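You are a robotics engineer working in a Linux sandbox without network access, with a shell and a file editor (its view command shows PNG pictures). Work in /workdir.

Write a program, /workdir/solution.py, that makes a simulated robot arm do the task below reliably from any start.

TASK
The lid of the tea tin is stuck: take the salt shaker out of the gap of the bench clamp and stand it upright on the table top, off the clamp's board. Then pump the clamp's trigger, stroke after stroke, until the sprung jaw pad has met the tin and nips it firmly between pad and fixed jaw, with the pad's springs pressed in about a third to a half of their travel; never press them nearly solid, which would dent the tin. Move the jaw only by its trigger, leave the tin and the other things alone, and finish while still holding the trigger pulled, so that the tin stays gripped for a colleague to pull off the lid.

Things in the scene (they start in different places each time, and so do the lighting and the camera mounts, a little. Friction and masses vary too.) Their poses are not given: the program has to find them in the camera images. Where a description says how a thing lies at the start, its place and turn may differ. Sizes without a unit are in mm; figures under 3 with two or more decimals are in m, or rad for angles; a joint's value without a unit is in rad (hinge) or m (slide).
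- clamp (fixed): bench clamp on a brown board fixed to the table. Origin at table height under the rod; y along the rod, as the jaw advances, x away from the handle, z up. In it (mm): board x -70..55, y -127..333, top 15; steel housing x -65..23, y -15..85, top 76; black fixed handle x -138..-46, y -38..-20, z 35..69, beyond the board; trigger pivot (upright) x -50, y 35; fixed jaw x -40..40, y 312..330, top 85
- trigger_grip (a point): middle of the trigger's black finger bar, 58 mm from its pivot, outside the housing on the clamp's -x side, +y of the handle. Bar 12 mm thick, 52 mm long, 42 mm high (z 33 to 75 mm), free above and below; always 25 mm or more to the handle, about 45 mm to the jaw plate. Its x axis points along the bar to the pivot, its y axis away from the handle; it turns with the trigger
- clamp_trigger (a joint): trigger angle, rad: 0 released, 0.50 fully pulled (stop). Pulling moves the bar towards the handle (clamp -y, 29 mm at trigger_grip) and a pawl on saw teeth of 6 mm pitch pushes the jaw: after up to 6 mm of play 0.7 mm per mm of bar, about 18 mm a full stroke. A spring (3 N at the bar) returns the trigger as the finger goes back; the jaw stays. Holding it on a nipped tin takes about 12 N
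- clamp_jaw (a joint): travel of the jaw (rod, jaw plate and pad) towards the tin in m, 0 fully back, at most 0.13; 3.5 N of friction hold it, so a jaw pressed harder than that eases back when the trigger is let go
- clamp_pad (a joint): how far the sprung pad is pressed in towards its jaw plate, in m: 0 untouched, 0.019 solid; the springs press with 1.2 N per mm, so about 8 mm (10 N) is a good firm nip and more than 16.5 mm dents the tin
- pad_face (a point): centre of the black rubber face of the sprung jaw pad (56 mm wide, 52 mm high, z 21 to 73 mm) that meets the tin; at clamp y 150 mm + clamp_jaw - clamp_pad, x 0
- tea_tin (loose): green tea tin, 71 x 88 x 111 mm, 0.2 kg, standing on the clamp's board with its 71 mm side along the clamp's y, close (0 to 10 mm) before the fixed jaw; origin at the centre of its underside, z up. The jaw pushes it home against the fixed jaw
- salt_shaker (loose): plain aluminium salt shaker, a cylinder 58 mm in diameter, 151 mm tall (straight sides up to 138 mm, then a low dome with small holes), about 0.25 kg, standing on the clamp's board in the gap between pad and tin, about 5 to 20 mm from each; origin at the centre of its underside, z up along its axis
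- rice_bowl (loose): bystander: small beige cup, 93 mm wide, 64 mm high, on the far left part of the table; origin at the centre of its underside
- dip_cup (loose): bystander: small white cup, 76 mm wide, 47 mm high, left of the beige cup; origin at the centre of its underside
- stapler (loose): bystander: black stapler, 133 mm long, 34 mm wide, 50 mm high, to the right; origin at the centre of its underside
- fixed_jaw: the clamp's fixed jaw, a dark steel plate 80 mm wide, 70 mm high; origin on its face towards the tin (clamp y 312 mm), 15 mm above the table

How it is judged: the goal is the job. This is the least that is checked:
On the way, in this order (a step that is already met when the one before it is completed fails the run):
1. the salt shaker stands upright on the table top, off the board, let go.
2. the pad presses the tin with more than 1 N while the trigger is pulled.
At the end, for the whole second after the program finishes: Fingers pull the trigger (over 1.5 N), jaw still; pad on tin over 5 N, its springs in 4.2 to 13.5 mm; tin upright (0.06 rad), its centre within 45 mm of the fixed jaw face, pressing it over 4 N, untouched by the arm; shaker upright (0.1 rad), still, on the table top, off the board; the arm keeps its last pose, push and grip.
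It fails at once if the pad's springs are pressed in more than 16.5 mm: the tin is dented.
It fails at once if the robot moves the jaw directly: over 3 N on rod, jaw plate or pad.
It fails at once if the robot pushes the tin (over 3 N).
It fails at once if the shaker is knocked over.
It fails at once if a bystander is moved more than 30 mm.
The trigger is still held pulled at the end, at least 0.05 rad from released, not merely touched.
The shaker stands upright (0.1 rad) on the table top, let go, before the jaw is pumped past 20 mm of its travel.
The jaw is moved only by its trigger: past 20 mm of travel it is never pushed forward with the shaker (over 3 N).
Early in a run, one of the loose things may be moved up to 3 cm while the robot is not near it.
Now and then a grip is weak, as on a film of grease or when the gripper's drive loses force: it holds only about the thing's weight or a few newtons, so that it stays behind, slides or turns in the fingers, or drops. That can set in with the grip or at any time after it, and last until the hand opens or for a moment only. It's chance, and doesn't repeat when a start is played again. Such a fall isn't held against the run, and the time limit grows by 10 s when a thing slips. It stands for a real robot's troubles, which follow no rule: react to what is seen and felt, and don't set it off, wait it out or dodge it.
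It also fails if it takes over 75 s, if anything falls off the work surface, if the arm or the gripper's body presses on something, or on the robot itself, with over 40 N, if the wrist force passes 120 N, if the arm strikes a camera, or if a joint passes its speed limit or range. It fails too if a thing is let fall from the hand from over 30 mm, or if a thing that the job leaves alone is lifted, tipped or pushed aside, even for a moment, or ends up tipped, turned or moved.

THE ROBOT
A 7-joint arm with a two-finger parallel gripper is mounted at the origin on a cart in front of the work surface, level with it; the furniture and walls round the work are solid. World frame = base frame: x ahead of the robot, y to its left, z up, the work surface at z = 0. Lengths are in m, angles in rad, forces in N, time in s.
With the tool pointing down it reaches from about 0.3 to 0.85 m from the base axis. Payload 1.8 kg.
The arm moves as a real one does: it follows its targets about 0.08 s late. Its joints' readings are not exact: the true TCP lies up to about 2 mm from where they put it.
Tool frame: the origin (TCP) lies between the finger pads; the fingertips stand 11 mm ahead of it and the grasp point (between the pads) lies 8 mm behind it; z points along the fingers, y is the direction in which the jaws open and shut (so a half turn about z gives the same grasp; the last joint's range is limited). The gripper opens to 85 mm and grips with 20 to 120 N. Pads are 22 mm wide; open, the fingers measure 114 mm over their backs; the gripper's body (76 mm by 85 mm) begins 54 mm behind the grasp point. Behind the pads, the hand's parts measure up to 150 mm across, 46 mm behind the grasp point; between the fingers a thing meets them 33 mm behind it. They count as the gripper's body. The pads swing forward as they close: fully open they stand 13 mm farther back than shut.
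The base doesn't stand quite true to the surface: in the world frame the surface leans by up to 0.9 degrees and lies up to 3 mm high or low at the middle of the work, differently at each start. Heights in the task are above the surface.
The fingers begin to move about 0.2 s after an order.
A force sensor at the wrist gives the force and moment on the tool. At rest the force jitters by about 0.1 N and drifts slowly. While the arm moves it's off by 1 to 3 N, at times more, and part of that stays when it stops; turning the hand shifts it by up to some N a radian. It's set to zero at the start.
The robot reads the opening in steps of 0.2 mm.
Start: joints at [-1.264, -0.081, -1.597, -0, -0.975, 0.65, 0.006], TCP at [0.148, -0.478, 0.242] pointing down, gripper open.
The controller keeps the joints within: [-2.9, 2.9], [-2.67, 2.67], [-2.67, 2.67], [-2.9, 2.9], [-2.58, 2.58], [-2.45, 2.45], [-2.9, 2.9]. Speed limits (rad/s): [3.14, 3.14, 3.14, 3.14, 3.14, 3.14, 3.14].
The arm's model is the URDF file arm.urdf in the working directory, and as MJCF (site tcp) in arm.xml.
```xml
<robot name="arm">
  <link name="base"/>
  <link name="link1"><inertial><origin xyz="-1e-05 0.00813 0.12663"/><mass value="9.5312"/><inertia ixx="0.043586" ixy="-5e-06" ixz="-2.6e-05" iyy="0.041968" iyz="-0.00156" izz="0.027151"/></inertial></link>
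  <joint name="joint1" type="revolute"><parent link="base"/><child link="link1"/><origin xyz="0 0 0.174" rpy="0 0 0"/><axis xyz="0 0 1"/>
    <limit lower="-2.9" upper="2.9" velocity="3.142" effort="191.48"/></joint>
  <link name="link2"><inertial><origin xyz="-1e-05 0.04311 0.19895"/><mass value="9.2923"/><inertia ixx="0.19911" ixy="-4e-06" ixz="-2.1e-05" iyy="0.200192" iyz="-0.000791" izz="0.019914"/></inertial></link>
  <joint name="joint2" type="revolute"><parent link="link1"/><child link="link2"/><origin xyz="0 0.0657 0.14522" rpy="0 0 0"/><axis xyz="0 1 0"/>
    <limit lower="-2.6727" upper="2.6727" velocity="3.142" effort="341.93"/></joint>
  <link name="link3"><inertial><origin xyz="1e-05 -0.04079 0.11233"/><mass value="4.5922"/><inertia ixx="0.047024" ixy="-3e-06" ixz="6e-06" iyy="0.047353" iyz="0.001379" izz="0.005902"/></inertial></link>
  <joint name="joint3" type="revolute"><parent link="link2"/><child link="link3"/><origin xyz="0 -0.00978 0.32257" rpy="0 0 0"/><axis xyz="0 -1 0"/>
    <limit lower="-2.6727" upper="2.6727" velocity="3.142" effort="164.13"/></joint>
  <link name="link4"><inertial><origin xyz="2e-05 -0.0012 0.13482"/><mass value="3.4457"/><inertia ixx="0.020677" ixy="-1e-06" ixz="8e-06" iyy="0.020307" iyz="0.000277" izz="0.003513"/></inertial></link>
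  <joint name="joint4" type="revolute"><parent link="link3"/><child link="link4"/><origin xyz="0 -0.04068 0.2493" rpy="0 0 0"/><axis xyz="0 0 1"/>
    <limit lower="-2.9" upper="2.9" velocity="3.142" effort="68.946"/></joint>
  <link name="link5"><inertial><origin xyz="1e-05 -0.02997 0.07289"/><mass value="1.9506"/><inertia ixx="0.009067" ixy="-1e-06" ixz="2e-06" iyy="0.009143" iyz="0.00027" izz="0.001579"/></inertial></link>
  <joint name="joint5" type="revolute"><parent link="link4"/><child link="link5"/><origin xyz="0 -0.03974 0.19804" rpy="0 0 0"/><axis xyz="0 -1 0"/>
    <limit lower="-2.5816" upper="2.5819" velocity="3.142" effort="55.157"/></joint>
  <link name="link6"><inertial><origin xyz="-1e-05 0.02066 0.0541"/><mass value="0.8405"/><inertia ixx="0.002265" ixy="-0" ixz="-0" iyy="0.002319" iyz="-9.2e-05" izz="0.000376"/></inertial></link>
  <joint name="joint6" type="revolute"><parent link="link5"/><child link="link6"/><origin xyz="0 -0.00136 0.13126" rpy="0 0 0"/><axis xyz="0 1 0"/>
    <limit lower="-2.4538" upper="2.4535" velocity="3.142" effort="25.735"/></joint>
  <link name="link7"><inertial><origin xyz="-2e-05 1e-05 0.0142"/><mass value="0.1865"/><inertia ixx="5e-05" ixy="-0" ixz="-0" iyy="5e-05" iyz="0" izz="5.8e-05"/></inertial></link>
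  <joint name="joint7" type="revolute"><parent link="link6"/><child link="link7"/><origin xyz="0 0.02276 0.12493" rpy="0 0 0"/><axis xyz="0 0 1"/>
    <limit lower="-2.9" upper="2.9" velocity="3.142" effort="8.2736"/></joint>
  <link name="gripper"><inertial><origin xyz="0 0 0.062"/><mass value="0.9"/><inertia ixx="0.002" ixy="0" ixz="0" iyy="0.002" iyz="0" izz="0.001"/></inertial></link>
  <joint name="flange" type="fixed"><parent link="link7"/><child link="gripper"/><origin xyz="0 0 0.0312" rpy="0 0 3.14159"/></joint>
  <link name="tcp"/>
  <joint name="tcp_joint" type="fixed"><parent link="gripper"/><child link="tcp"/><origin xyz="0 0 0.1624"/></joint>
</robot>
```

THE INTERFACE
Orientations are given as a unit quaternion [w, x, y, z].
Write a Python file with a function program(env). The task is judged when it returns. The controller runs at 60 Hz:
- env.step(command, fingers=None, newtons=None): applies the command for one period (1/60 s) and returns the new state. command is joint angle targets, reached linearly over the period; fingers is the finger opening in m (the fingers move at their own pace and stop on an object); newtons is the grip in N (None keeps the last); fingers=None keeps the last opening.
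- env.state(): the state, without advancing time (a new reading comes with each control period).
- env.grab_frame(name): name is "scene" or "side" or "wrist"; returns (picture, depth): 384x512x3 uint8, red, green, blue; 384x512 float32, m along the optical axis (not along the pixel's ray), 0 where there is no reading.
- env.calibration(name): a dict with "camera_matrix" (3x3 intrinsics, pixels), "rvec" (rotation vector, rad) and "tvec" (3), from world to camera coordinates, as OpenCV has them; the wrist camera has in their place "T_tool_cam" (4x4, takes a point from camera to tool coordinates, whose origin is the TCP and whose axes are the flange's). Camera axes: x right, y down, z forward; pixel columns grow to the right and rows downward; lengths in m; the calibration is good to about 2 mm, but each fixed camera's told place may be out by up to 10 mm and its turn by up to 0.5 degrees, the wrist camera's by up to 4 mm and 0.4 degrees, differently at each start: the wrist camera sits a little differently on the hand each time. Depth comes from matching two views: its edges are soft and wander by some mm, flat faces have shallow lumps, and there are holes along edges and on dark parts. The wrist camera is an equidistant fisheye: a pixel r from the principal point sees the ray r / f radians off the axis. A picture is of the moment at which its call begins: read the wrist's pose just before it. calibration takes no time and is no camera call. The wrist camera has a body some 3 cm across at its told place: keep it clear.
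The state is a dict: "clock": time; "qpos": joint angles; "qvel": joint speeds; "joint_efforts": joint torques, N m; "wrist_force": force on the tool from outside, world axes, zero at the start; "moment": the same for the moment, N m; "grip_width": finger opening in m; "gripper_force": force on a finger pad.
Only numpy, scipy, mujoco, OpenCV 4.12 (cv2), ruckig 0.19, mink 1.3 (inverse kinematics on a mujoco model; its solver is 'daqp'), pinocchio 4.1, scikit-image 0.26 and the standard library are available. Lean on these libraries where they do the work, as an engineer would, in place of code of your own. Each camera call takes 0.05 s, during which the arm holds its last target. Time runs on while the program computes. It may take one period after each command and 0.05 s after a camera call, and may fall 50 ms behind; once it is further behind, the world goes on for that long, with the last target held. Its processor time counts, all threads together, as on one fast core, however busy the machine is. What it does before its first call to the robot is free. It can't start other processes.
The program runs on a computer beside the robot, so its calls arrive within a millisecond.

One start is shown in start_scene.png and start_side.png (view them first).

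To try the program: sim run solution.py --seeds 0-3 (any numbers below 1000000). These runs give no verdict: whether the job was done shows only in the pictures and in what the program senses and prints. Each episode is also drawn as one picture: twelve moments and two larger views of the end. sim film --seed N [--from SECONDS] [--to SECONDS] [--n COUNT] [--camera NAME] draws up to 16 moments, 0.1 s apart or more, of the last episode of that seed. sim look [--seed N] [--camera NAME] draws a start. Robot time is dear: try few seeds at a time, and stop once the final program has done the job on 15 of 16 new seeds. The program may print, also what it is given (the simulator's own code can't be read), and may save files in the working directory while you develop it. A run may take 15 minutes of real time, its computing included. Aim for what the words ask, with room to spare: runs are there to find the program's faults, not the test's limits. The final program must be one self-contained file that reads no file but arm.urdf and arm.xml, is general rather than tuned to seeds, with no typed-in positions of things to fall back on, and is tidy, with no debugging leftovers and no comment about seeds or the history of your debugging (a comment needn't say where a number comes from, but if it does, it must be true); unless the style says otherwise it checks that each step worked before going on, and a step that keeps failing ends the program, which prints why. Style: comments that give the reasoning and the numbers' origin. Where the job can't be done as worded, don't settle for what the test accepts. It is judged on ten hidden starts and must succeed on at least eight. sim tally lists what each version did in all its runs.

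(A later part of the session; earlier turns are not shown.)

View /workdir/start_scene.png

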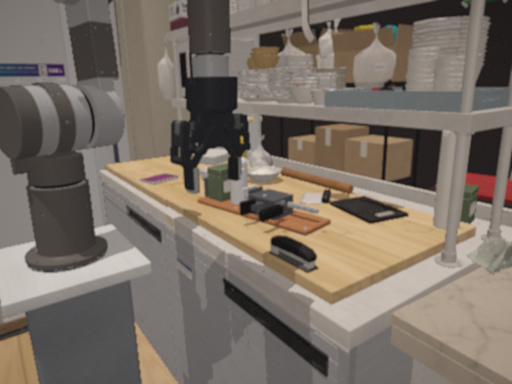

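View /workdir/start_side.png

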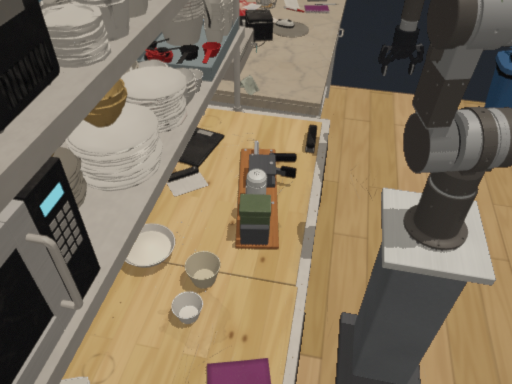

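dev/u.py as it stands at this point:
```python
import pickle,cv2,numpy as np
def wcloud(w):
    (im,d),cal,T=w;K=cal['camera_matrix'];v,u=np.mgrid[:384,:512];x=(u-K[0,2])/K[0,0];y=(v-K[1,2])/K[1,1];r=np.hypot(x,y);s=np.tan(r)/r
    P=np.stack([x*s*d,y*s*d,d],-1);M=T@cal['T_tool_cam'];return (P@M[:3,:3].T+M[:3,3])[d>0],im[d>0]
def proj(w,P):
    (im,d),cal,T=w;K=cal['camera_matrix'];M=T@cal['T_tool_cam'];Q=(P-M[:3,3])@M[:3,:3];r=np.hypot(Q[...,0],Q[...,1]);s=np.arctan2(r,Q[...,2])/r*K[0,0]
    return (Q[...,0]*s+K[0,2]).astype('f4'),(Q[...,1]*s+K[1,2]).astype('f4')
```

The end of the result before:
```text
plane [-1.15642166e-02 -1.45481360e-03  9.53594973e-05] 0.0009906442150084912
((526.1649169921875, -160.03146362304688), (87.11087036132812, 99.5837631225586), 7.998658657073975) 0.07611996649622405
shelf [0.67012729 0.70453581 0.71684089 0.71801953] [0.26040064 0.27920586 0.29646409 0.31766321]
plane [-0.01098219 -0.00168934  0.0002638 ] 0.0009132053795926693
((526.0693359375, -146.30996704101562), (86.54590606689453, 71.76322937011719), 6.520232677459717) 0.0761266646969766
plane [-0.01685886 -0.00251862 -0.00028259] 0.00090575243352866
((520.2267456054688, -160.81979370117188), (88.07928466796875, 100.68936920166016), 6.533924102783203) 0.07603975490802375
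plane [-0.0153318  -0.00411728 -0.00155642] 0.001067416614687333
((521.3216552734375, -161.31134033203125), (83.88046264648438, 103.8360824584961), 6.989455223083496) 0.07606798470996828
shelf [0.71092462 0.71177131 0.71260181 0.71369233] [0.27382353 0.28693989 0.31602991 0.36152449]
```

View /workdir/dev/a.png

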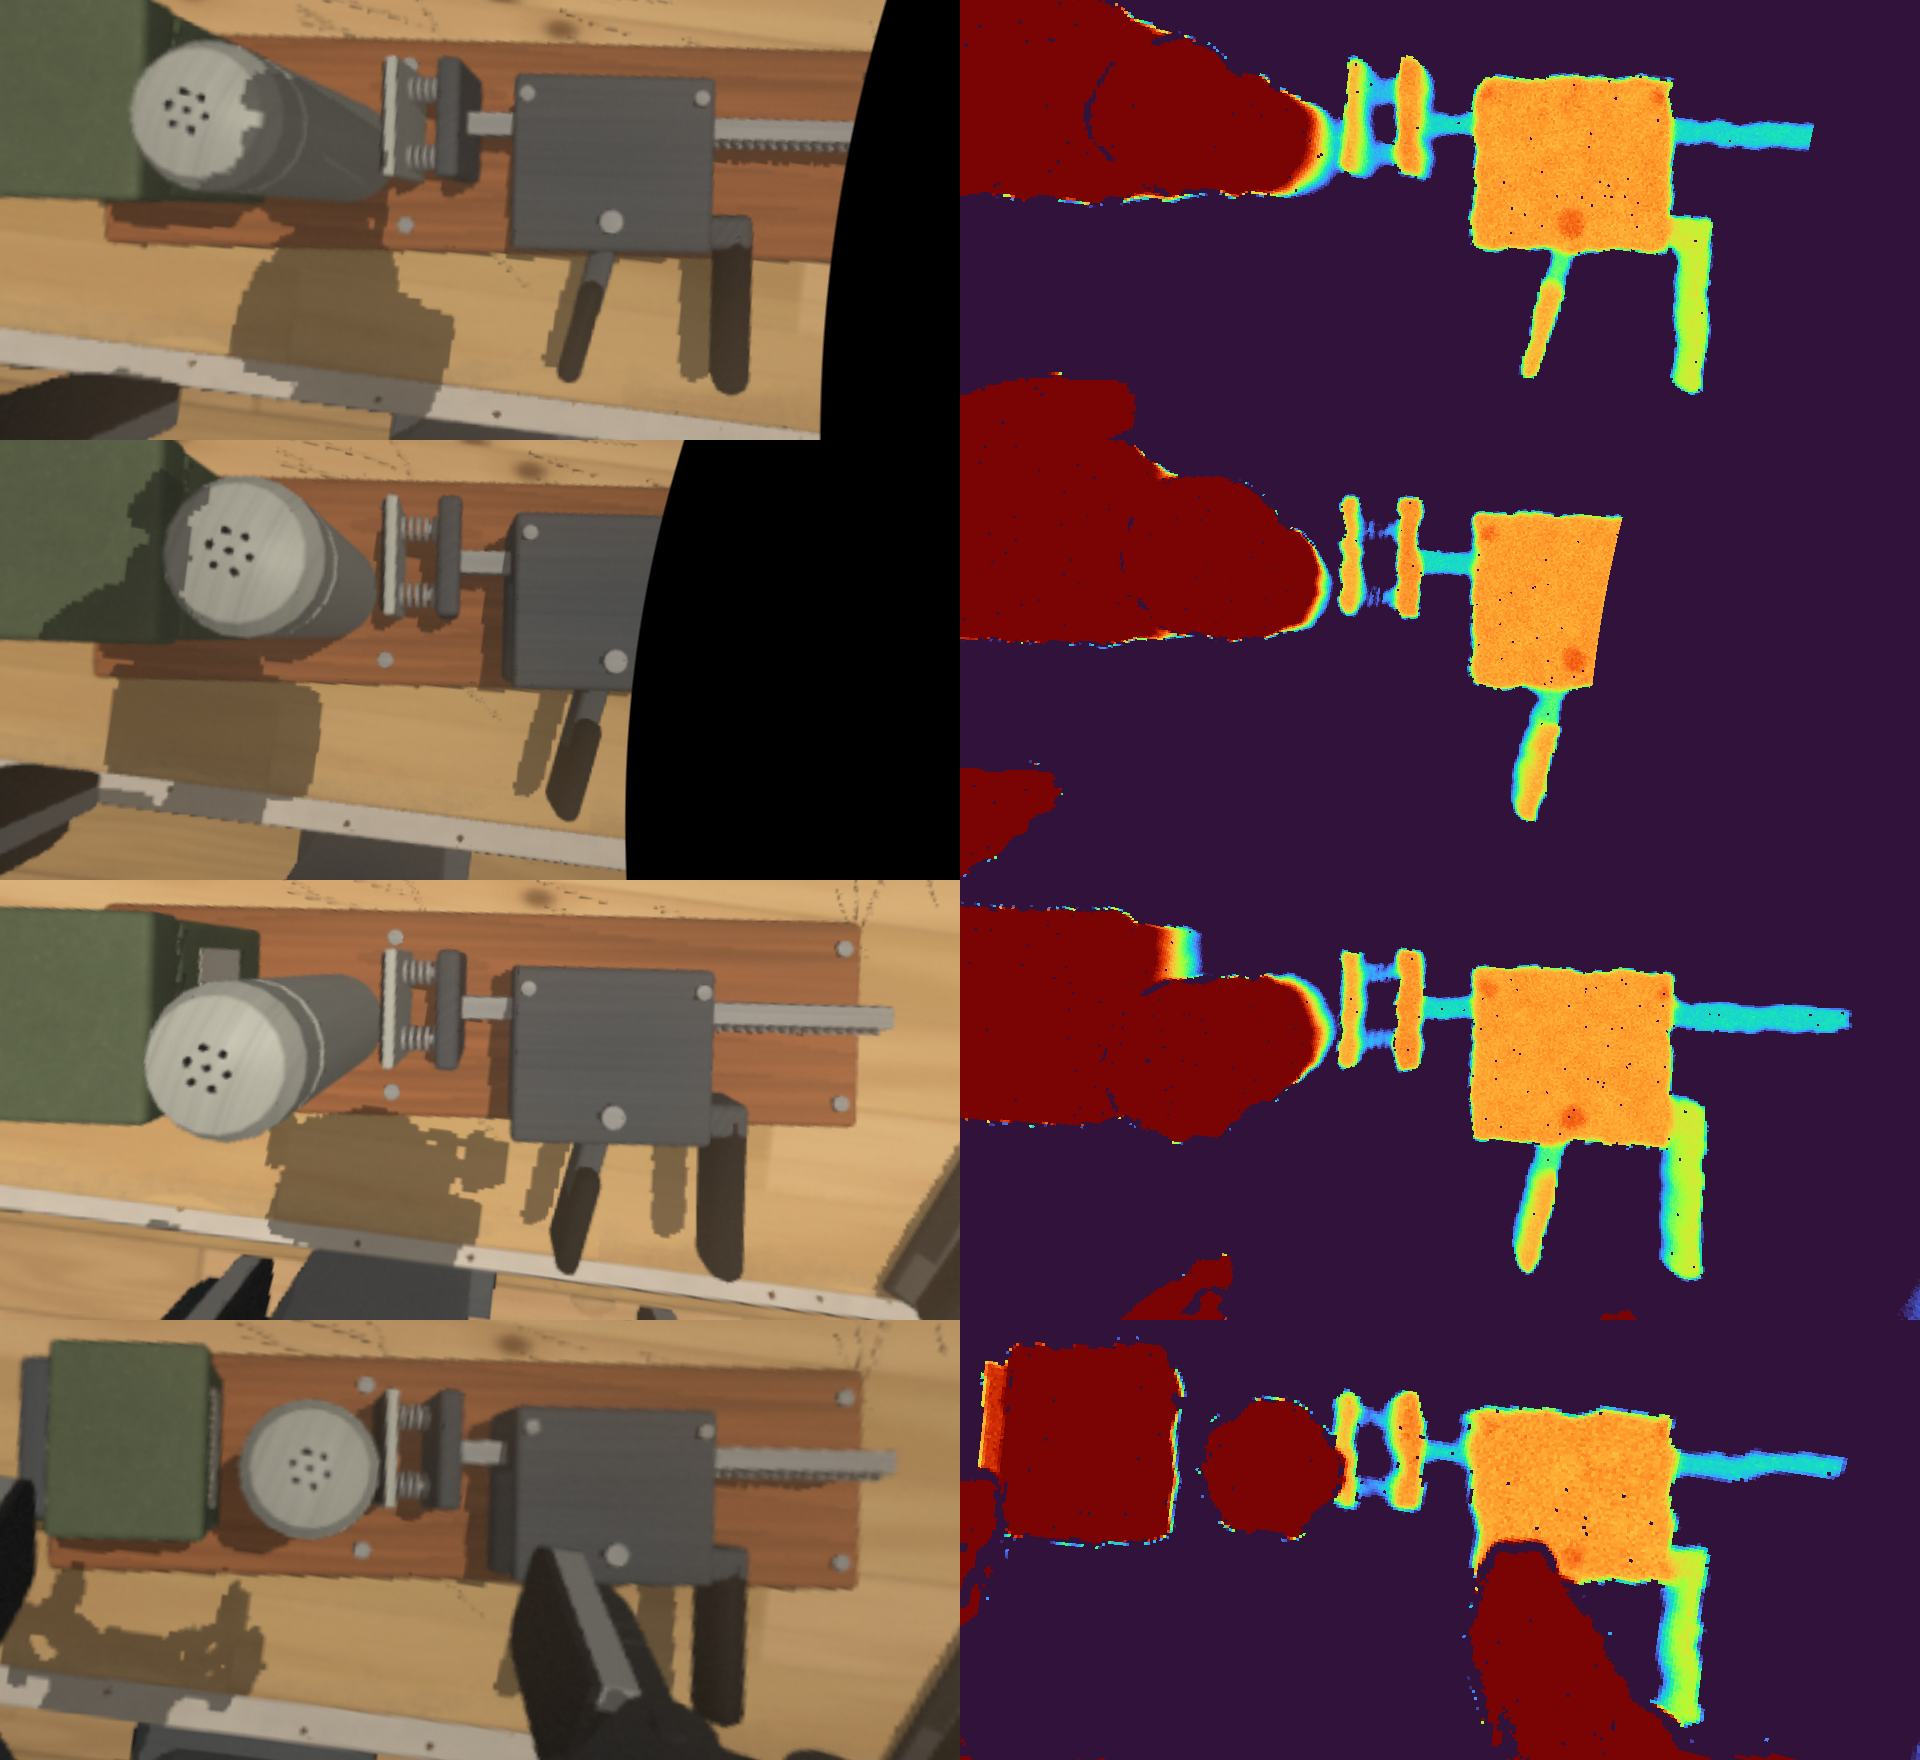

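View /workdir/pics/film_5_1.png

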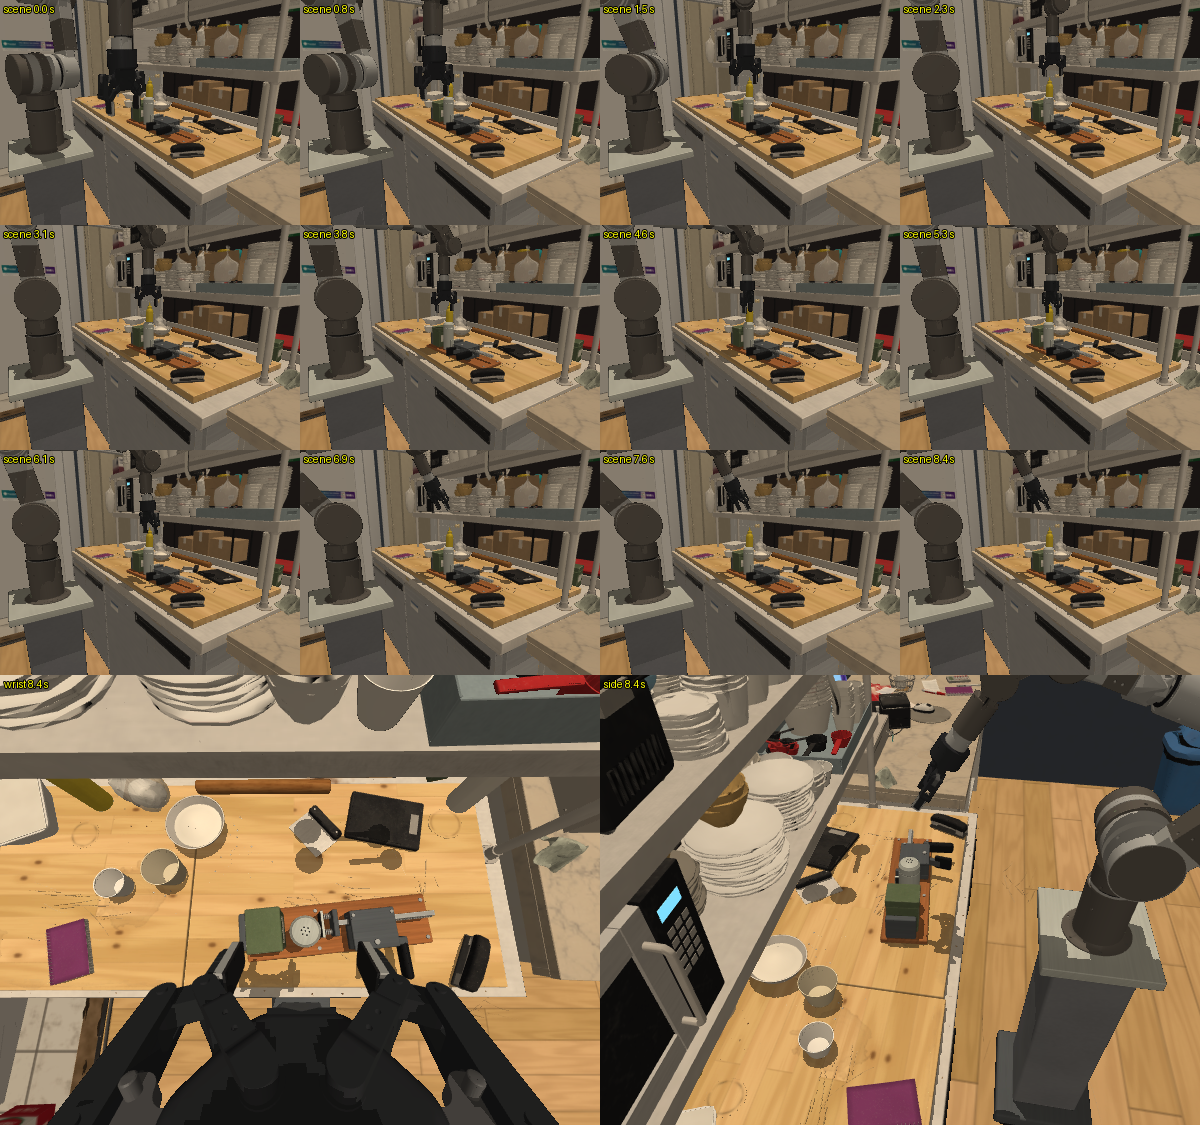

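```bash
cd /workdir; python - <<'E'
import sys,glob;sys.path.insert(0,'dev')
from u import *
np.set_printoptions(precision=2,suppress=True,linewidth=170)
for f in sorted(glob.glob('dev/s0_*')):
    D=pickle.load(open(f,'rb'));P,C=wcloud((*D['wrist'],np.eye(4)));P*=1000
    o=[]
    for s in(1,-1):
        Q=P[(abs(P[:,0])<25)&(s*P[:,1]>25)&(s*P[:,1]<70)&(P[:,2]>-30)&(P[:,2]<25)]
        R=Q[Q[:,2]<-8];near=R[R[:,0]>np.percentile(R[:,0],90)-3];inn=R[(abs(R[:,0])<5)&(abs(R[:,1])<49)]
        o+=[np.percentile(Q[:,2],[90,97]),np.median(near,0),np.median(inn[:,1]).round(2)]
    print(*o)
D=pickle.load(open('dev/s1.pkl','rb'))
P,C=wcloud(D['W'][1]);P*=1000;top=P[(P[:,2]>162)&(P[:,2]<175)&(abs(P[:,0]-510)<45)];c=cv2.minEnclosingCircle(top[:,:2].astype('f4'));print(c)
r=np.linalg.norm(P[:,:2]-c[0],axis=1)
print([(a,round(np.median(P[(r>a-1)&(r<a+1)&(P[:,2]>140)&(P[:,2]<180),2]),1)) for a in range(1,31,2)])
print([(a,round(np.median(r[(r<36)&(abs(P[:,2]-a)<2)&(P[:,1]<c[0][1]-15)]),1)) for a in list(range(90,150,10))+list(range(150,166,2))])
P,C=wcloud(D['W'][2]);P*=1000;k=(P[:,1]<-225)&(P[:,1]>-290)&(P[:,2]>48)&(P[:,0]>520)&(P[:,0]<580);print('rod',np.percentile(P[k,2],[10,50,90]))
L=D['log'];print(L[::8,[0,1,2,3,4,5,6]])
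E
```

```text
[-8.2   0.35] [  6.67  45.52 -21.22] 43.12 [-8.74  0.03] [  6.75 -44.49 -20.8 ] -41.8
[-7.43  0.21] [  7.83  42.74 -20.94] 40.11 [-7.62  2.63] [  7.55 -48.11 -21.78] -45.26
[-6.79  8.96] [  9.43  45.63 -20.3 ] 43.02 [-6.93  4.23] [  9.72 -45.46 -21.54] -42.21
[-7.13  2.28] [  7.81  46.48 -21.38] 43.94 [-7.15  2.58] [  7.22 -44.38 -20.79] -41.18
((522.9141235351562, 46.22951889038086), 75.80059051513672)
[(1, np.float64(nan)), (3, np.float64(nan)), (5, np.float64(nan)), (7, np.float64(nan)), (9, np.float64(nan)), (11, np.float64(nan)), (13, np.float64(nan)), (15, np.float64(141.2)), (17, np.float64(141.7)), (19, np.float64(145.3)), (21, np.float64(148.9)), (23, np.float64(152.5)), (25, np.float64(152.9)), (27, np.float64(156.2)), (29, np.float64(160.2))]
[(90, np.float64(nan)), (100, np.float64(nan)), (110, np.float64(35.1)), (120, np.float64(31.9)), (130, np.float64(28.5)), (140, np.float64(22.6)), (150, np.float64(26.9)), (152, np.float64(24.7)), (154, np.float64(27.6)), (156, np.float64(28.8)), (158, np.float64(28.9)), (160, np.float64(30.7)), (162, np.float64(33.1)), (164, np.float64(33.8))]
rod [52.56 55.8  57.03]
[[ 0.12  0.15 -0.48  0.24  0.15  0.07 -0.1 ]
 [ 0.25  0.15 -0.48  0.24 -0.03  0.22 -0.95]
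 [ 0.38  0.16 -0.47  0.24 -1.5  -1.01 -0.04]
 [ 0.52  0.17 -0.45  0.24 -1.21  0.18  0.53]
 [ 0.65  0.2  -0.42  0.25  0.01  0.1  -1.03]
 [ 0.78  0.23 -0.39  0.25  0.02  0.02 -0.83]
 [ 0.92  0.25 -0.36  0.25 -0.76  0.08 -0.5 ]
 [ 1.05  0.28 -0.33  0.26 -1.05 -0.31  0.94]
 [ 1.18  0.31 -0.3   0.26 -1.22 -0.26 -0.58]
 [ 1.32  0.33 -0.27  0.26  0.16 -0.52  0.68]
 [ 1.45  0.36 -0.24  0.26  1.16  0.45 -0.18]
 [ 1.58  0.39 -0.21  0.27 -0.66  0.79 -0.99]
 [ 1.72  0.41 -0.18  0.27 -0.92 -0.51 -0.37]
 [ 1.85  0.44 -0.15  0.27  0.17  0.3   2.02]
 [ 1.98  0.46 -0.12  0.28 -0.66  0.08  0.28]
 [ 2.12  0.49 -0.09  0.28  0.01  1.02 -0.35]
 [ 2.25  0.5  -0.08  0.28  1.01  0.82 -0.28]
 [ 2.38  0.5  -0.08  0.28 -0.36 -0.14 -0.04]
 [ 2.52  0.5  -0.08  0.28 -0.63 -0.11 -0.15]
 [ 2.7   0.5  -0.08  0.28 -0.56 -0.1  -0.  ]
 [ 2.83  0.5  -0.08  0.28 -0.52 -0.96 -0.19]
 [ 2.97  0.5  -0.07  0.27 -0.57 -1.12  1.18]
 [ 3.1   0.5  -0.04  0.25 -0.46 -0.54 -0.25]
 [ 3.23  0.5  -0.02  0.23  0.33  0.94 -1.61]
 [ 3.37  0.5  -0.    0.22 -0.66  0.59 -0.73]
 [ 3.5   0.5   0.    0.22 -0.39 -0.11 -0.08]
 [ 3.63  0.5   0.    0.22 -0.07 -0.03 -0.34]
 [ 3.92  0.5   0.    0.22 -0.41  0.18 -0.17]
 [ 4.05  0.5   0.    0.22 -0.3   0.33 -0.1 ]
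 [ 4.18  0.5  -0.    0.22 -0.28  0.09  0.04]
 [ 4.32  0.5  -0.01  0.22  0.84  0.01 -0.33]
 [ 4.45  0.5  -0.03  0.22  0.04  0.35  0.62]
 [ 4.58  0.49 -0.04  0.22  0.94  0.05  0.76]
 [ 4.72  0.49 -0.05  0.22  1.17  0.39  0.02]
 [ 4.85  0.49 -0.06  0.22  1.33  1.48  0.18]
 [ 4.98  0.49 -0.08  0.22  0.1   0.75  0.86]
 [ 5.12  0.48 -0.09  0.22  0.64  1.38  0.01]
 [ 5.25  0.48 -0.1   0.22  0.51  2.12 -0.91]
 [ 5.38  0.48 -0.1   0.22  0.53  1.9  -0.06]
 [ 5.52  0.48 -0.1   0.22  0.7   1.97  0.22]
 [ 5.65  0.48 -0.1   0.22  0.58  2.09 -0.11]
 [ 5.83  0.48 -0.1   0.22  0.79  1.93  0.16]
 [ 5.97  0.48 -0.1   0.22 -0.55  0.55 -1.65]
 [ 6.1   0.48 -0.09  0.24  0.6   1.64 -0.52]
 [ 6.23  0.49 -0.06  0.28 -0.18  3.1   0.46]
 [ 6.37  0.49 -0.04  0.31 -0.52  2.02 -0.49]
 [ 6.5   0.49 -0.02  0.34 -0.06  1.86  0.49]
 [ 6.63  0.5  -0.    0.36 -0.23  2.29  1.36]
 [ 6.77  0.5  -0.    0.36  0.03  1.87  0.9 ]
 [ 6.9   0.5  -0.    0.36 -0.06  1.92  0.94]
 [ 7.03  0.5  -0.    0.36  0.05  1.95  0.39]]
numpy/_core/fromnumeric.py:3860: RuntimeWarning: Mean of empty slice.
  return _methods._mean(a, axis=axis, dtype=dtype,
numpy/_core/_methods.py:144: RuntimeWarning: invalid value encountered in scalar divide
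  ret = ret.dtype.type(ret / rcount)
```

```bash
cd /workdir; python - <<'E' 2>/dev/null
import sys,glob;sys.path.insert(0,'dev')
from u import *
np.set_printoptions(precision=1,suppress=True,linewidth=170)
D=pickle.load(open('dev/s1.pkl','rb'))
for i in (1,2):
  P,C=wcloud(D['W'][i]);P*=1000;top=P[(P[:,2]>160)&(P[:,2]<175)&(abs(P[:,0]-510)<45)&(abs(P[:,1])<45)]
  G=np.unique(np.round(top[:,:2]/1.5),axis=0)*1.5;c=G.mean(0);print(c)
  r=np.linalg.norm(P[:,:2]-c,axis=1)
  print(np.array([(a,np.median(P[(r>a-1)&(r<a+1)&(P[:,2]>140)&(P[:,2]<180),2])) for a in range(1,31,2)]).T)
  print(np.array([(a,np.median(r[(r<36)&(abs(P[:,2]-a)<2)&(P[:,1]<c[1]-15)])) for a in list(range(90,150,10))+list(range(150,166,2))]).T)
E
```

```text
[519.7  -6.4]
[[  1.    3.    5.    7.    9.   11.   13.   15.   17.   19.   21.   23.   25.   27.   29. ]
 [166.8 166.7 166.6 166.5 166.2 165.9 165.6 164.8 164.1 163.5 162.8 161.8 159.5 155.5 149.7]]
[[ 90.  100.  110.  120.  130.  140.  150.  152.  154.  156.  158.  160.  162.  164. ]
 [ 28.5  28.5  28.4  28.3  28.   27.8  28.   27.8  27.5  26.6  25.6  24.1  21.6  19.8]]
[514.   -7.3]
[[  1.    3.    5.    7.    9.   11.   13.   15.   17.   19.   21.   23.   25.   27.   29. ]
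 [166.4 166.5 166.5 166.4 165.9 165.7 165.2 164.6 163.8 163.2 162.4 161.2 157.9 151.7 149.6]]
[[ 90.  100.  110.  120.  130.  140.  150.  152.  154.  156.  158.  160.  162.  164. ]
 [ 27.5  27.2  27.1  27.2  27.3  27.5  27.5  27.2  26.6  25.7  24.7  23.2  21.   19.2]]
```

```bash
cd /workdir; cat > solution.py <<'E'
"""Clear the salt shaker out of the bench clamp, then pump the clamp shut on the tea tin.

1. The side camera finds the clamp roughly, the wrist camera exactly.
2. The shaker is gripped from above, carried out of the gap sideways and stood on a free
   patch of table. The wrist camera watches it in the fingers on the way.
3. The shut fingers hook the trigger and pump it.

Lengths are in m, angles in rad, forces in N. Positions are in the clamp's frame (x away
from the handle, y as the jaw advances, z up from the table) unless called "world".
"""
import cv2
import mink
import mujoco
import numpy as np
from ruckig import InputParameter, Ruckig, Trajectory
from scipy import ndimage
from scipy.optimize import least_squares
from scipy.spatial import cKDTree
from scipy.spatial.transform import Rotation
from scipy.special import expit

cv2.setNumThreads(1)
PERIOD = 1 / 60
UP = np.array([0.0, 0.0, 1.0])

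# Top faces as (x0, x1, y0, y1, z), from the task's description.
BOARD = (-0.070, 0.055, -0.127, 0.333, 0.015)
HOUSING = (-0.065, 0.023, -0.015, 0.085, 0.076)
TIN = (-0.044, 0.044, 0.236, 0.307, 0.126)      # in the middle of its 10 mm of play
PAD = (-0.028, 0.028, 0.141, 0.150, 0.073)      # with the jaw fully back
BOARD_TOP = BOARD[4]

SHAKER_RADIUS, SHAKER_SHOULDER, SHAKER_HEIGHT = 0.029, 0.138, 0.151
# TCP above the shaker's base: the pads lie on its straight side, and its dome stays
# 12 mm short of the palm, which is 41 mm behind the TCP.
GRASP_HEIGHT = 0.122
HOVER_HEIGHT = SHAKER_HEIGHT + 0.022    # fingertips clear the dome, knuckles stay low
GRIP_FORCE = 50.0
LIFT = 0.010                            # clears the screw heads on the board
HOP = 0.035                             # way carried between two looks at the shaker
BUMP_FORCE = 25.0                       # no move should meet this much; 40 N is the limit


class Failure(Exception):
    """A step did not work; the message says why."""


# ---------------------------------------------------------------------------- geometry

def pose(position, rotation=np.eye(3)):
    matrix = np.eye(4)
    matrix[:3, :3], matrix[:3, 3] = rotation, position
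    return matrix


def transform(matrix, points):
    return points @ matrix[:3, :3].T + matrix[:3, 3]


def turn(yaw):
    return Rotation.from_euler("z", yaw).as_matrix()


def hand_down(yaw):
    """Hand pointing down, with its camera (on the tool's +x side) in direction `yaw`."""
    return turn(yaw) @ np.diag([1.0, -1.0, -1.0])


def outside(face, points):
    """How far points lie outside a face's rectangle in plan; negative inside."""
    x, y = points[..., 0], points[..., 1]
    return np.maximum.reduce([face[0] - x, x - face[1], face[2] - y, y - face[3]])


# Jaws across the clamp, where the gap is open; camera over the housing, facing the tin.
GRASP_HAND = hand_down(-np.pi / 2)
# Turned 0.35 further, more than the bar's swing of 0.25 each way, so that the same edge
# of the fingers bears on the bar all through a stroke.
PUMP_HAND = hand_down(-np.pi / 2 + 0.35)


# ------------------------------------------------------------------------------ motion

class Arm:
    """Straight, force-guarded TCP moves in `frame` (its pose in the world)."""

    def __init__(self, env):
        model = mujoco.MjModel.from_xml_path("arm.xml")
        self.command, self.measured = mink.Configuration(model), mink.Configuration(model)
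        self.tcp_task = mink.FrameTask("tcp", "site", 1.0, 0.3, lm_damping=1e-3)
        # The spare joint keeps the wrist near its starting bend, far from all limits.
        self.posture_task = mink.PostureTask(model, [0, 0, 0, 1e-3, 2e-3, 2e-3, 0])
        self.limits = [mink.ConfigurationLimit(model)]
        self.env, self.state = env, env.state()
        self.command.update(self.state["qpos"])
        self.posture_task.set_target(self.state["qpos"])
        self.frame = np.eye(4)

    def _tcp(self, configuration):
        world = configuration.get_transform_frame_to_world("tcp", "site").as_matrix()
        return np.linalg.inv(self.frame) @ world

    def tcp(self):
        """The TCP's pose according to the joint readings."""
        self.measured.update(self.env.state()["qpos"])
        return self._tcp(self.measured)

    def target(self):
        """The position that the TCP was last sent to."""
        return self._tcp(self.command)[:3, 3]

    def force(self):
        return self.state["wrist_force"] @ self.frame[:3, :3]

    def step(self, **gripper):
        self.state = self.env.step(self.command.q, **gripper)

    def rest(self, seconds=0.25):
        """Hold still and return the force of the last 0.1 s: it is only true at rest."""
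        forces = []
        for _ in range(round(seconds / PERIOD)):
            self.step()
            forces.append(self.force())
        return np.mean(forces[-6:], axis=0)

    def fingers(self, opening, newtons=GRIP_FORCE):
        """Work the fingers, wait until they stop, and return their opening."""
        widths = []
        for _ in range(round(2.5 / PERIOD)):
            self.step(fingers=opening, newtons=newtons)
            widths.append(self.state["grip_width"])
            # They start 0.2 s late, so being still means nothing at first.
            if len(widths) * PERIOD > 0.45 and np.ptp(widths[-8:]) < 0.0003:
                break
        return widths[-1]

    def move(self, position, rotation=None, speed=0.25, accel=0.8, until=None):
        """Go in a straight line. Returns True if `until()` stopped the move early."""
        start, force_before = self._tcp(self.command), self.force()
        rotation = start[:3, :3] if rotation is None else rotation
        shift = np.asarray(position) - start[:3, 3]
        spin = Rotation.from_matrix(rotation @ start[:3, :3].T).as_rotvec()
        length = max(np.linalg.norm(shift), 0.2 * np.linalg.norm(spin), 1e-6)  # 1 rad as 0.2 m
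        request, profile = InputParameter(1), Trajectory(1)
        request.target_position, request.max_velocity = [length], [speed]
        request.max_acceleration, request.max_jerk = [accel], [8 * accel]
        Ruckig(1).calculate(request, profile)
        for time in np.arange(PERIOD, profile.duration + PERIOD, PERIOD):
            share = profile.at_time(min(time, profile.duration))[0][0] / length
            goal = pose(start[:3, 3] + share * shift,
                        Rotation.from_rotvec(share * spin).as_matrix() @ start[:3, :3])
            self.tcp_task.set_target(mink.SE3.from_matrix(self.frame @ goal))
            for _ in range(2):
                change = mink.solve_ik(self.command, [self.tcp_task, self.posture_task],
                                       1.0, "daqp", damping=1e-5, limits=self.limits)
                self.command.integrate_inplace(change, 1.0)
            self.step()
            if until is not None and until():
                return True
            if np.linalg.norm(self.force() - force_before) > BUMP_FORCE and \
                    np.linalg.norm(self.force()) > np.linalg.norm(force_before):
                self.command.update(self.state["qpos"])
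                self.step()
                raise Failure("the hand met something unexpected")
        return False


# -------------------------------------------------------------------------- perception

def pixel_offsets(camera_matrix):
    """Each pixel's offset from the principal point, in focal lengths."""
    rows, columns = np.mgrid[:384, :512]
    return (np.dstack([columns, rows]) - camera_matrix[:2, 2]) / camera_matrix[0, 0]


def fixed_camera_cloud(env, name):
    """World points seen by a fixed camera."""
    calibration = env.calibration(name)
    _, depth = env.grab_frame(name)
    rays = np.dstack([pixel_offsets(calibration["camera_matrix"]), np.ones(depth.shape)])
    points = (rays * depth[..., None])[depth > 0]
    return (points - calibration["tvec"]) @ cv2.Rodrigues(calibration["rvec"])[0]


class WristCamera:
    def __init__(self, arm):
        calibration = arm.env.calibration("wrist")
        self.arm, self.matrix = arm, calibration["camera_matrix"]
        self.mount = np.array(calibration["T_tool_cam"])
        offsets = pixel_offsets(self.matrix)
        angle = np.linalg.norm(offsets, axis=2, keepdims=True) + 1e-9
        self.rays = np.dstack([offsets * np.tan(angle) / angle, np.ones_like(angle)])

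    def look(self):
        camera = self.arm.tcp() @ self.mount
        picture, depth = self.arm.env.grab_frame("wrist")
        depth = np.where(depth > 0, depth, np.nan)
        return View(picture, transform(camera, self.rays * depth[..., None]), camera, self.matrix)

    def centre_on_fingers(self):
        """Take out the mount's sideways error: the open pads lie evenly about the TCP."""
        x, y, z = transform(np.linalg.inv(self.arm.tcp()), self.look().cloud()).T
        on_pads = (abs(x) < 0.006) & (abs(abs(y) - 0.0425) < 0.008) & (abs(z + 0.02) < 0.011)
        pads = [y[on_pads & (y > 0)], y[on_pads & (y < 0)]]
        if min(map(len, pads)) > 30:
            self.mount[1, 3] -= np.mean([np.median(pad) for pad in pads])


class View:
    """A wrist picture with a 3-D point for each pixel (NaN where there is no depth)."""

    def __init__(self, picture, points, camera, matrix):
        self.picture, self.points, self.camera, self.matrix = picture, points, camera, matrix

    def in_frame(self, frame):
        inverse = np.linalg.inv(frame)
        return View(self.picture, transform(inverse, self.points), inverse @ self.camera, self.matrix)

    def cloud(self):
        return self.points[np.isfinite(self.points[..., 2])]

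    def top_face(self, face, slack):
        """Points on a level face. The opening drops the thin fringes of soft depth edges."""
        level = (abs(self.points[..., 2] - face[4]) < 0.004) & (outside(face, self.points) < slack)
        return self.points[ndimage.binary_opening(level, np.ones((3, 3)))]

    def brightness(self, points):
        """The picture's grey value where these points appear in it."""
        local = transform(np.linalg.inv(self.camera), points)
        radius = np.linalg.norm(local[..., :2], axis=-1, keepdims=True)
        pixels = local[..., :2] / radius * np.arctan2(radius, local[..., 2:])
        pixels = pixels * self.matrix[0, 0] + self.matrix[:2, 2]
        return cv2.remap(self.picture.astype(np.float32), pixels.astype(np.float32), None, cv2.INTER_LINEAR)


class Grid:
    """A plan view in square cells."""

    def __init__(self, low, high, cell):
        self.edges = [np.arange(a, b + cell / 2, cell) for a, b in zip(low, high)]
        self.centres = np.dstack(np.meshgrid(*[e[:-1] + cell / 2 for e in self.edges], indexing="ij"))
        self.cell = cell

    def count(self, points):
        return np.histogram2d(points[:, 0], points[:, 1], self.edges)[0]


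def fit_table(cloud):
    """World pose of a frame lying in the table top, which is within 1 degree of z = 0."""
    reach = np.linalg.norm(cloud[:, :2], axis=1)
    points = cloud[(abs(cloud[:, 2]) < 0.03) & (reach > 0.3) & (reach < 0.85)][::10]
    if len(points) < 300:
        raise Failure("the table top is not in view")
    terms = np.c_[points[:, :2], np.ones(len(points))]
    slope_x, slope_y, height = least_squares(
        lambda plane: terms @ plane - points[:, 2], [0, 0, np.median(points[:, 2])],
        jac=lambda _: terms.copy(), loss="cauchy", f_scale=0.002).x
    return pose([0, 0, height], Rotation.from_rotvec([slope_y, -slope_x, 0]).as_matrix())


def find_clamp(cloud, yaws):
    """The clamp's rough world pose: slide the plan of its three top faces over the scene."""
    table = fit_table(cloud)
    points = transform(np.linalg.inv(table), cloud)
    scene = Grid((0.0, -0.9), (1.14, 0.9), 0.006)       # the arm's reach plus half a stencil
    stencil = Grid((-0.27, -0.27), (0.27, 0.27), 0.006)
    middle = np.array([0, (BOARD[2] + BOARD[3]) / 2])
    faces = (BOARD, HOUSING, TIN)
    layers = [np.float32(scene.count(points[abs(points[:, 2] - face[4]) < 0.007]) > 0) for face in faces]
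    best_score, best = 0.0, None
    for yaw in yaws:
        plan = stencil.centres @ turn(yaw)[:2, :2] + middle
        score = 0
        for face, layer in zip(faces, layers):
            # A face scores the share of it that is filled, less the share of a rim round it.
            distance = outside(face, plan)
            body, rim = distance < 0, (distance > 0.004) & (distance < 0.024)
            weights = np.float32(body / body.sum() - rim / rim.sum())
            score = score + cv2.matchTemplate(layer, weights, cv2.TM_CCORR)
        if score.max() > best_score:
            row, column = np.unravel_index(score.argmax(), score.shape)
            origin = scene.centres[row, column] - stencil.centres[0, 0] - turn(yaw)[:2, :2] @ middle
            best_score, best = score.max(), table @ pose([*origin, 0], turn(yaw))
    if best_score < 1.0:
        raise Failure("the clamp was not found")
    return best


def refine_clamp(view):
    """The clamp's exact pose in a view whose frame is nearly the clamp's.

    A ray ends on a top face only if it crosses that face's plane inside its outline, so
    the outlines of board and housing are fitted between the hits and the misses.
    """
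    cloud, eye = view.cloud()[::2], view.camera[:3, 3]
    on_housing = (outside(HOUSING, cloud) < -0.01) & (abs(cloud[:, 2] - HOUSING[4]) < 0.008)
    if on_housing.sum() < 200:
        raise Failure("the clamp's housing is not where it was first seen")
    rise = np.median(cloud[on_housing, 2]) - HOUSING[4]
    outlines = []
    for face in (BOARD, HOUSING):
        level = face[4] + rise
        ends = cloud[cloud[:, 2] < level + 0.005]
        crossings = eye + (ends - eye) * (level - eye[2]) / (ends[:, 2:] - eye[2])
        near = abs(outside(face, crossings)) < 0.014
        outlines.append((face, crossings[near], ends[near, 2] > level - 0.005))

    def misfit(guess):
        return np.concatenate([
            expit(-outside(face, (crossings - [*guess[:2], 0]) @ turn(guess[2])) / 0.002) - hit
            for face, crossings, hit in outlines])

    x, y, yaw = least_squares(misfit, np.zeros(3), x_scale=[0.002, 0.002, 0.02], ftol=1e-5).x
    return pose([x, y, rise], turn(yaw))


def find_shaker(view, near):
    """The centre of the shaker's base and its lean, looked for within 70 mm of `near`."""
    cloud = view.cloud()
    cloud = cloud[np.linalg.norm(cloud[:, :2] - near[:2], axis=1) < 0.07]
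    # Only the dome reaches this high. The fingers do too, but they stand evenly about it.
    dome = cloud[abs(cloud[:, 2] - near[2] - SHAKER_HEIGHT) < 0.032]
    if len(dome) < 300:
        raise Failure("no standing shaker in view")
    centre = np.median(dome[:, :2], axis=0)
    for _ in range(3):
        crown = dome[np.linalg.norm(dome[:, :2] - centre, axis=1) < SHAKER_RADIUS - 0.004]
        if len(crown) < 100:
            raise Failure("no standing shaker in view")
        top = np.percentile(crown[:, 2], 90)
        centre = crown[crown[:, 2] > top - 0.005, :2].mean(axis=0)
    points = cloud[(np.linalg.norm(cloud[:, :2] - centre, axis=1) < SHAKER_RADIUS + 0.006)
                   & (cloud[:, 2] > top - 0.08) & (cloud[:, 2] < top + 0.005)]
    points = points[::max(1, len(points) // 1200)]
    # The profile is a straight side and a quarter ellipse. It is convex, so the distance
    # to it is the greatest distance to any of its tangents.
    angles = np.linspace(0, np.pi / 2, 10)
    normals = np.array([np.cos(angles), np.sin(angles)])
    dome_height = SHAKER_HEIGHT - SHAKER_SHOULDER
    tangents = np.hypot(SHAKER_RADIUS * normals[0], dome_height * normals[1])

    def axis_of(guess):
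        return Rotation.from_rotvec([*guess[3:], 0]).apply(UP)

    def misfit(guess):
        offsets, axis = points - guess[:3], axis_of(guess)
        along = offsets @ axis
        across = np.linalg.norm(offsets - np.outer(along, axis), axis=1)
        return (np.c_[across, along] @ normals - tangents).max(axis=1)

    fit = least_squares(misfit, [*centre, top - dome_height, 0, 0], loss="cauchy", f_scale=0.001,
                        x_scale=[1, 1, 1, 20, 20], ftol=1e-4, max_nfev=25)
    if np.median(abs(fit.fun)) > 0.002:
        raise Failure("what is in view does not have the shaker's shape")
    return fit.x[:3] - SHAKER_SHOULDER * UP, np.linalg.norm(fit.x[3:])


def choose_spot(cloud, overhead, gap_y):
    """A place for the shaker beside the gap: on bare table, with room for the arm above it."""
    grid = Grid((-0.25, gap_y - 0.1225), (0.25, gap_y + 0.1225), 0.005)
    bare = ndimage.binary_closing(grid.count(cloud[abs(cloud[:, 2]) < 0.005]) > 0)
    room = ndimage.distance_transform_edt(bare) * grid.cell - grid.cell / 2 - SHAKER_RADIUS
    row = room.shape[1] // 2
    spots, room = grid.centres[:, row], room[:, row]
    # The wrist is about 50 mm in radius. The tenth nearest point, as stray ones occur.
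    headroom = cKDTree(overhead[:, :2]).query(spots, k=[10])[0][:, 0] - 0.05
    off_board = outside(BOARD, spots) - SHAKER_RADIUS
    margin = np.minimum.reduce([room, headroom, off_board])
    # 20 mm all round is plenty; of such spots take the nearest, on the robot's side if any.
    merit = np.minimum(margin, 0.02) - 0.05 * off_board - 0.002 * (spots[:, 0] > 0)
    merit[off_board > 0.04] = -np.inf       # farther out, something could stand in the way
    best = merit.argmax()
    if margin[best] < 0.006:
        raise Failure("no free place for the shaker on either side of the clamp")
    return np.array([*spots[best], 0.0])


# ------------------------------------------------------------------- finding the clamp

def survey(arm, camera):
    """Make the clamp's frame the arm's. Returns a view of it and the furniture overhead."""
    side = fixed_camera_cloud(arm.env, "side")
    rough = find_clamp(side, np.radians(np.arange(-90, 91, 6)))
    yaw = np.arctan2(rough[1, 0], rough[0, 0])
    # From over the board's near edge the whole clamp is in view, and the shelves are far.
    arm.move(transform(rough, np.array([-0.07, 0.13, 0.27])), turn(yaw) @ GRASP_HAND, speed=0.35)
    arm.rest()
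    view = camera.look()
    clamp = find_clamp(view.cloud(), yaw + np.radians(np.arange(-10, 11, 2)))
    clamp = clamp @ refine_clamp(view.in_frame(clamp))
    arm.frame = clamp
    # Higher than anything on the table, and ahead of where the arm was parked.
    overhead = side[(side[:, 2] > 0.22) & (side[:, 2] < 0.55) & (side[:, 0] > 0.35)]
    return view.in_frame(clamp), transform(np.linalg.inv(clamp), overhead)


# -------------------------------------------------------------------------- the shaker

def middle_of_gap(view, shaker):
    """The y midway between the pad's face and the tin."""
    pad, tin = view.top_face(PAD, 0.02), view.top_face(TIN, 0.04)
    pad, tin = (points[np.linalg.norm(points[:, :2] - shaker[:2], axis=1) > SHAKER_RADIUS + 0.008]
                for points in (pad, tin))
    if len(pad) < 30 or len(tin) < 300:
        raise Failure("the pad or the tin was not found")
    return (np.percentile(pad[:, 1], 98) + np.percentile(tin[:, 1], 1)) / 2


def can_stand(base):
    """Whether the shaker may be let go here: well on the board, or wholly off it."""
    return not -0.015 < outside(BOARD, base) < SHAKER_RADIUS + 0.004


def carry(arm, camera, base, spot):
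    """Take the gripped shaker towards `spot`; stop early to grip anew if it slips.

    It travels along the jaws' axis, so the pads keep it upright. Returns where its base is.
    """
    start = np.array([base[0], spot[1], base[2] + LIFT])
    end = np.array([spot[0], spot[1], start[2]])
    hops = int(np.ceil(np.linalg.norm(end - start) / HOP))
    for waypoint in np.linspace(start, end, hops + 1):
        arm.move(waypoint + GRASP_HEIGHT * UP, speed=0.1, accel=0.5)
        arm.rest(0.15)
        base, lean = find_shaker(camera.look(), waypoint)
        slipping = (base[2] < waypoint[2] - LIFT / 2 or lean > 0.12
                    or arm.state["gripper_force"] < GRIP_FORCE / 3)
        if slipping and can_stand(waypoint):
            print("the shaker is slipping: setting it down")
            break
    return np.array([*waypoint[:2], base[2]])


def set_down(arm, base):
    """Lower the shaker until it is felt to stand, let go and rise. Returns where it stands."""
    ground = BOARD_TOP if outside(BOARD, base) < 0 else 0.0
    landing = arm.target() - (base[2] - ground) * UP
    if base[2] - ground > 0.004:
        arm.move(landing + 0.003 * UP, speed=0.06)
    hanging = arm.rest()[2]
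    # 5 N is twice its weight and above the sensor's noise in motion.
    if arm.move(landing - 0.004 * UP, speed=0.006, until=lambda: arm.force()[2] - hanging > 5):
        arm.move(arm.target() + 0.0005 * UP)    # the way that the lagging arm had yet to go
    arm.fingers(0.085)
    standing = np.array([*base[:2], ground])
    arm.move(standing + HOVER_HEIGHT * UP)
    return standing


def clear_shaker(arm, camera, overview, overhead):
    base, _ = find_shaker(overview, np.array([0, (PAD[3] + TIN[2]) / 2, BOARD_TOP]))
    gap_y = middle_of_gap(overview, base)
    # Down first, then across: higher up, the open hand would come near the shelf.
    arm.move([min(base[0], -0.05), base[1], BOARD_TOP + HOVER_HEIGHT + 0.01], GRASP_HAND)
    arm.move(base + HOVER_HEIGHT * UP)
    for tries_left in range(4, -1, -1):
        # A fresh look each time: the shaker may have been moved, or have slipped.
        arm.rest()
        view = camera.look()
        base, lean = find_shaker(view, base)
        if lean < 0.1 and abs(base[2]) < 0.006 and outside(BOARD, base) > SHAKER_RADIUS + 0.004:
            print(f"the shaker stands on the table at {np.round(base[:2], 3)}")
            return
        if not tries_left:
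            raise Failure("the shaker could not be stood on the table in four tries")
        spot = choose_spot(np.vstack([overview.cloud(), view.cloud()]), overhead, gap_y)
        arm.move(base + HOVER_HEIGHT * UP)
        arm.move(base + GRASP_HEIGHT * UP, speed=0.12)
        if abs(arm.fingers(0.0) - 2 * SHAKER_RADIUS) < 0.006:
            base = set_down(arm, carry(arm, camera, base, spot))
        else:
            print("the fingers did not close on the shaker")
            arm.fingers(0.085)
            arm.move(base + HOVER_HEIGHT * UP)

E
cat > dev/hook.py <<'E'

# ---- dev instrumentation
import pickle, time as _t
_LOG=[];_V=[];_A=[]
_step=Arm.step
def step(s,**k):
    _step(s,**k);_A[:]=[s];s.measured.update(s.state['qpos'])
    _LOG.append(np.r_[s.state['clock'],s._tcp(s.measured)[:3,3]*1000,s.force(),s.target()*1000,s.state['grip_width']*1000,s.state['gripper_force']])
Arm.step=step
_look=WristCamera.look
def look(s):
    v=_look(s);_V.append((s.arm.state['clock'],v,s.arm.target()));return v
WristCamera.look=look
def _wrap(n,fmt):
    f=globals()[n]
    def g(*a,**k):
        r=f(*a,**k);print(' ',_A[0].env.state()['clock'] if _A else 0,n,fmt(r));return r
    globals()[n]=g
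_p=lambda T:((T[:3,3]*1000).round(1).tolist(),round(float(np.degrees(np.arctan2(T[1,0],T[0,0]))),2))
_wrap('find_clamp',_p);_wrap('refine_clamp',_p);_wrap('find_shaker',lambda r:((r[0]*1000).round(1).tolist(),round(float(r[1]),3)));_wrap('middle_of_gap',lambda r:round(r,4));_wrap('choose_spot',lambda r:r.round(3))
_prog=program
def program(env):
    try:_prog(env)
    finally:
        tag='%d'%(abs(env.calibration('side')['tvec'][0])*1e6);print('end',env.state()['clock'],tag)
        pickle.dump(dict(log=np.array(_LOG),views=[(t,v.picture,v.points.astype('f4'),v.camera,v.matrix,p) for t,v,p in _V]),open('/workdir/dev/r_%s.pkl'%tag,'wb'))
E
cat > dev/exp.py <<'E'
def program(env):
    arm=Arm(env);camera=WristCamera(arm);camera.centre_on_fingers()
    ov,oh=survey(arm,camera);clear_shaker(arm,camera,ov,oh)
    arm.move([-.107,.085,.175],PUMP_HAND);arm.rest()
    arm.frame=arm.frame@refine_clamp(camera.look())
    arm.fingers(0.,100)
    arm.move([-.107,.080,.062],speed=.15)
    for k in range(7):
        z=arm.rest();camera.look();out=[]
        for y in (np.r_[.068:.036:-.002] if k in(0,) else np.r_[np.arange(.066,yl+.001,-.003 if k>=4 else -.012),yl]):
            arm.move([-.107,y,.062],speed=.04);f=arm.rest()-z;camera.look();out.append((y*1000,f[0],f[1]))
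            if k==0 and f[1]>9: yl=y+.0008;break
            if k>0 and f[1]>12 and y>yl:break
        print(np.array(out).T.round(1))
        if k>0 and y>yl:break
        arm.move([-.107,.076,.062],speed=.08)
E
cat solution.py dev/exp.py dev/hook.py > dev/t.py; sim run dev/t.py --seeds 0
```

```text
seed 0: stopped at 26.58 s: the program stopped with an error, or used up its computing time (26.58 s, 0.15 s of it while the program computed)
  peaks (forces smoothed over 0.04 s; joint_speed as a share of its limit): {'wrist_N': 8.89, 'joint_speed': 0.42}
  printed:
    Traceback (most recent call last):
      File "/workdir/dev/t.py", line 514, in program
        try:_prog(env)
            ~~~~~^^^^^
      File "/workdir/dev/t.py", line 485, in program
        for y in (np.r_[.068:.036:-.002] if k in(0,) else np.r_[np.arange(.066,yl+.001,-.003 if k>=4 else -.012),yl]):
                                                                               ^^
    UnboundLocalError: cannot access local variable 'yl' where it is not associated with a value
    
    During handling of the above exception, another exception occurred:
    
    Traceback (most recent call last):
      File "/workdir/dev/t.py", line 517, in program
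        pickle.dump(dict(log=np.array(_LOG),views=[(t,v.picture,v.points.astype('f4'),v.camera,v.matrix,p) for t,v,p in _V]),open('/workdir/dev/r_%s.pkl'%tag,'wb'))
        ~~~~~~~~~~~^^^^^^^^^^^^^^^^^^^^^^^^^^^^^^^^^^^^^^^^^^^^^^^^^^^^^^^^^^^^^^^^^^^^^^^^^^^^^^^^^^^^^^^^^^^^^^^^^^^^^^^^^^^^^^^^^^^^^^^^^^^^^^^^^^^^^^^^^^^^^^^^^
    OSError: [Errno 27] File too large
      0 find_clamp ([529.2, -156.4, -9.3], -6.0)
      2.65 find_clamp ([528.1, -167.4, 4.7], -10.0)
      2.65 refine_clamp ([-1.3, 0.6, -0.4], 0.58)
      2.7167 find_shaker ([-12.7, 196.3, 14.6], 0.016)
      2.7167 middle_of_gap 0.196
      4.4167 find_shaker ([-13.5, 196.8, 13.8], 0.024)
      4.4167 choose_spot [-0.122  0.196  0.   ]
      6.5 find_shaker ([-13.8, 197.7, 23.0], 0.014)
      7.3167 find_shaker ([-41.8, 196.4, 24.9], 0.014)
      8.1333 find_shaker ([-67.6, 197.3, 24.5], 0.015)
      8.95 find_shaker ([-94.8, 197.2, 24.7], 0.015)
      9.7667 find_shaker ([-123.1, 197.0, 24.5], 0.013)
      13.0167 find_shaker ([-121.2, 196.4, -0.4], 0.022)
    the shaker stands on the table at [-0.121  0.196]
      14.2167 refine_clamp ([-2.0, -0.1, -0.4], 0.23)
    [[68.  66.  64.  62.  60.  58.  56.  54.  52.  50.  48.  46.  44.  42.
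      40.  38.  36. ]
     [ 0.5  0.  -1.3 -1.3 -2.2 -2.4 -3.4 -4.  -4.4 -4.8 -4.7 -4.8 -5.1 -5.
      -4.6 -4.5 -4. ]
     [ 0.2  2.7  3.1  3.3  3.8  6.2  6.4  6.3  6.3  6.2  6.1  6.   5.9  5.7
       5.5  5.6  5.6]]
    end 26.5833 531301
seed 0 drawn, picture: /workdir/pics/film_6_0.png
1 run
```

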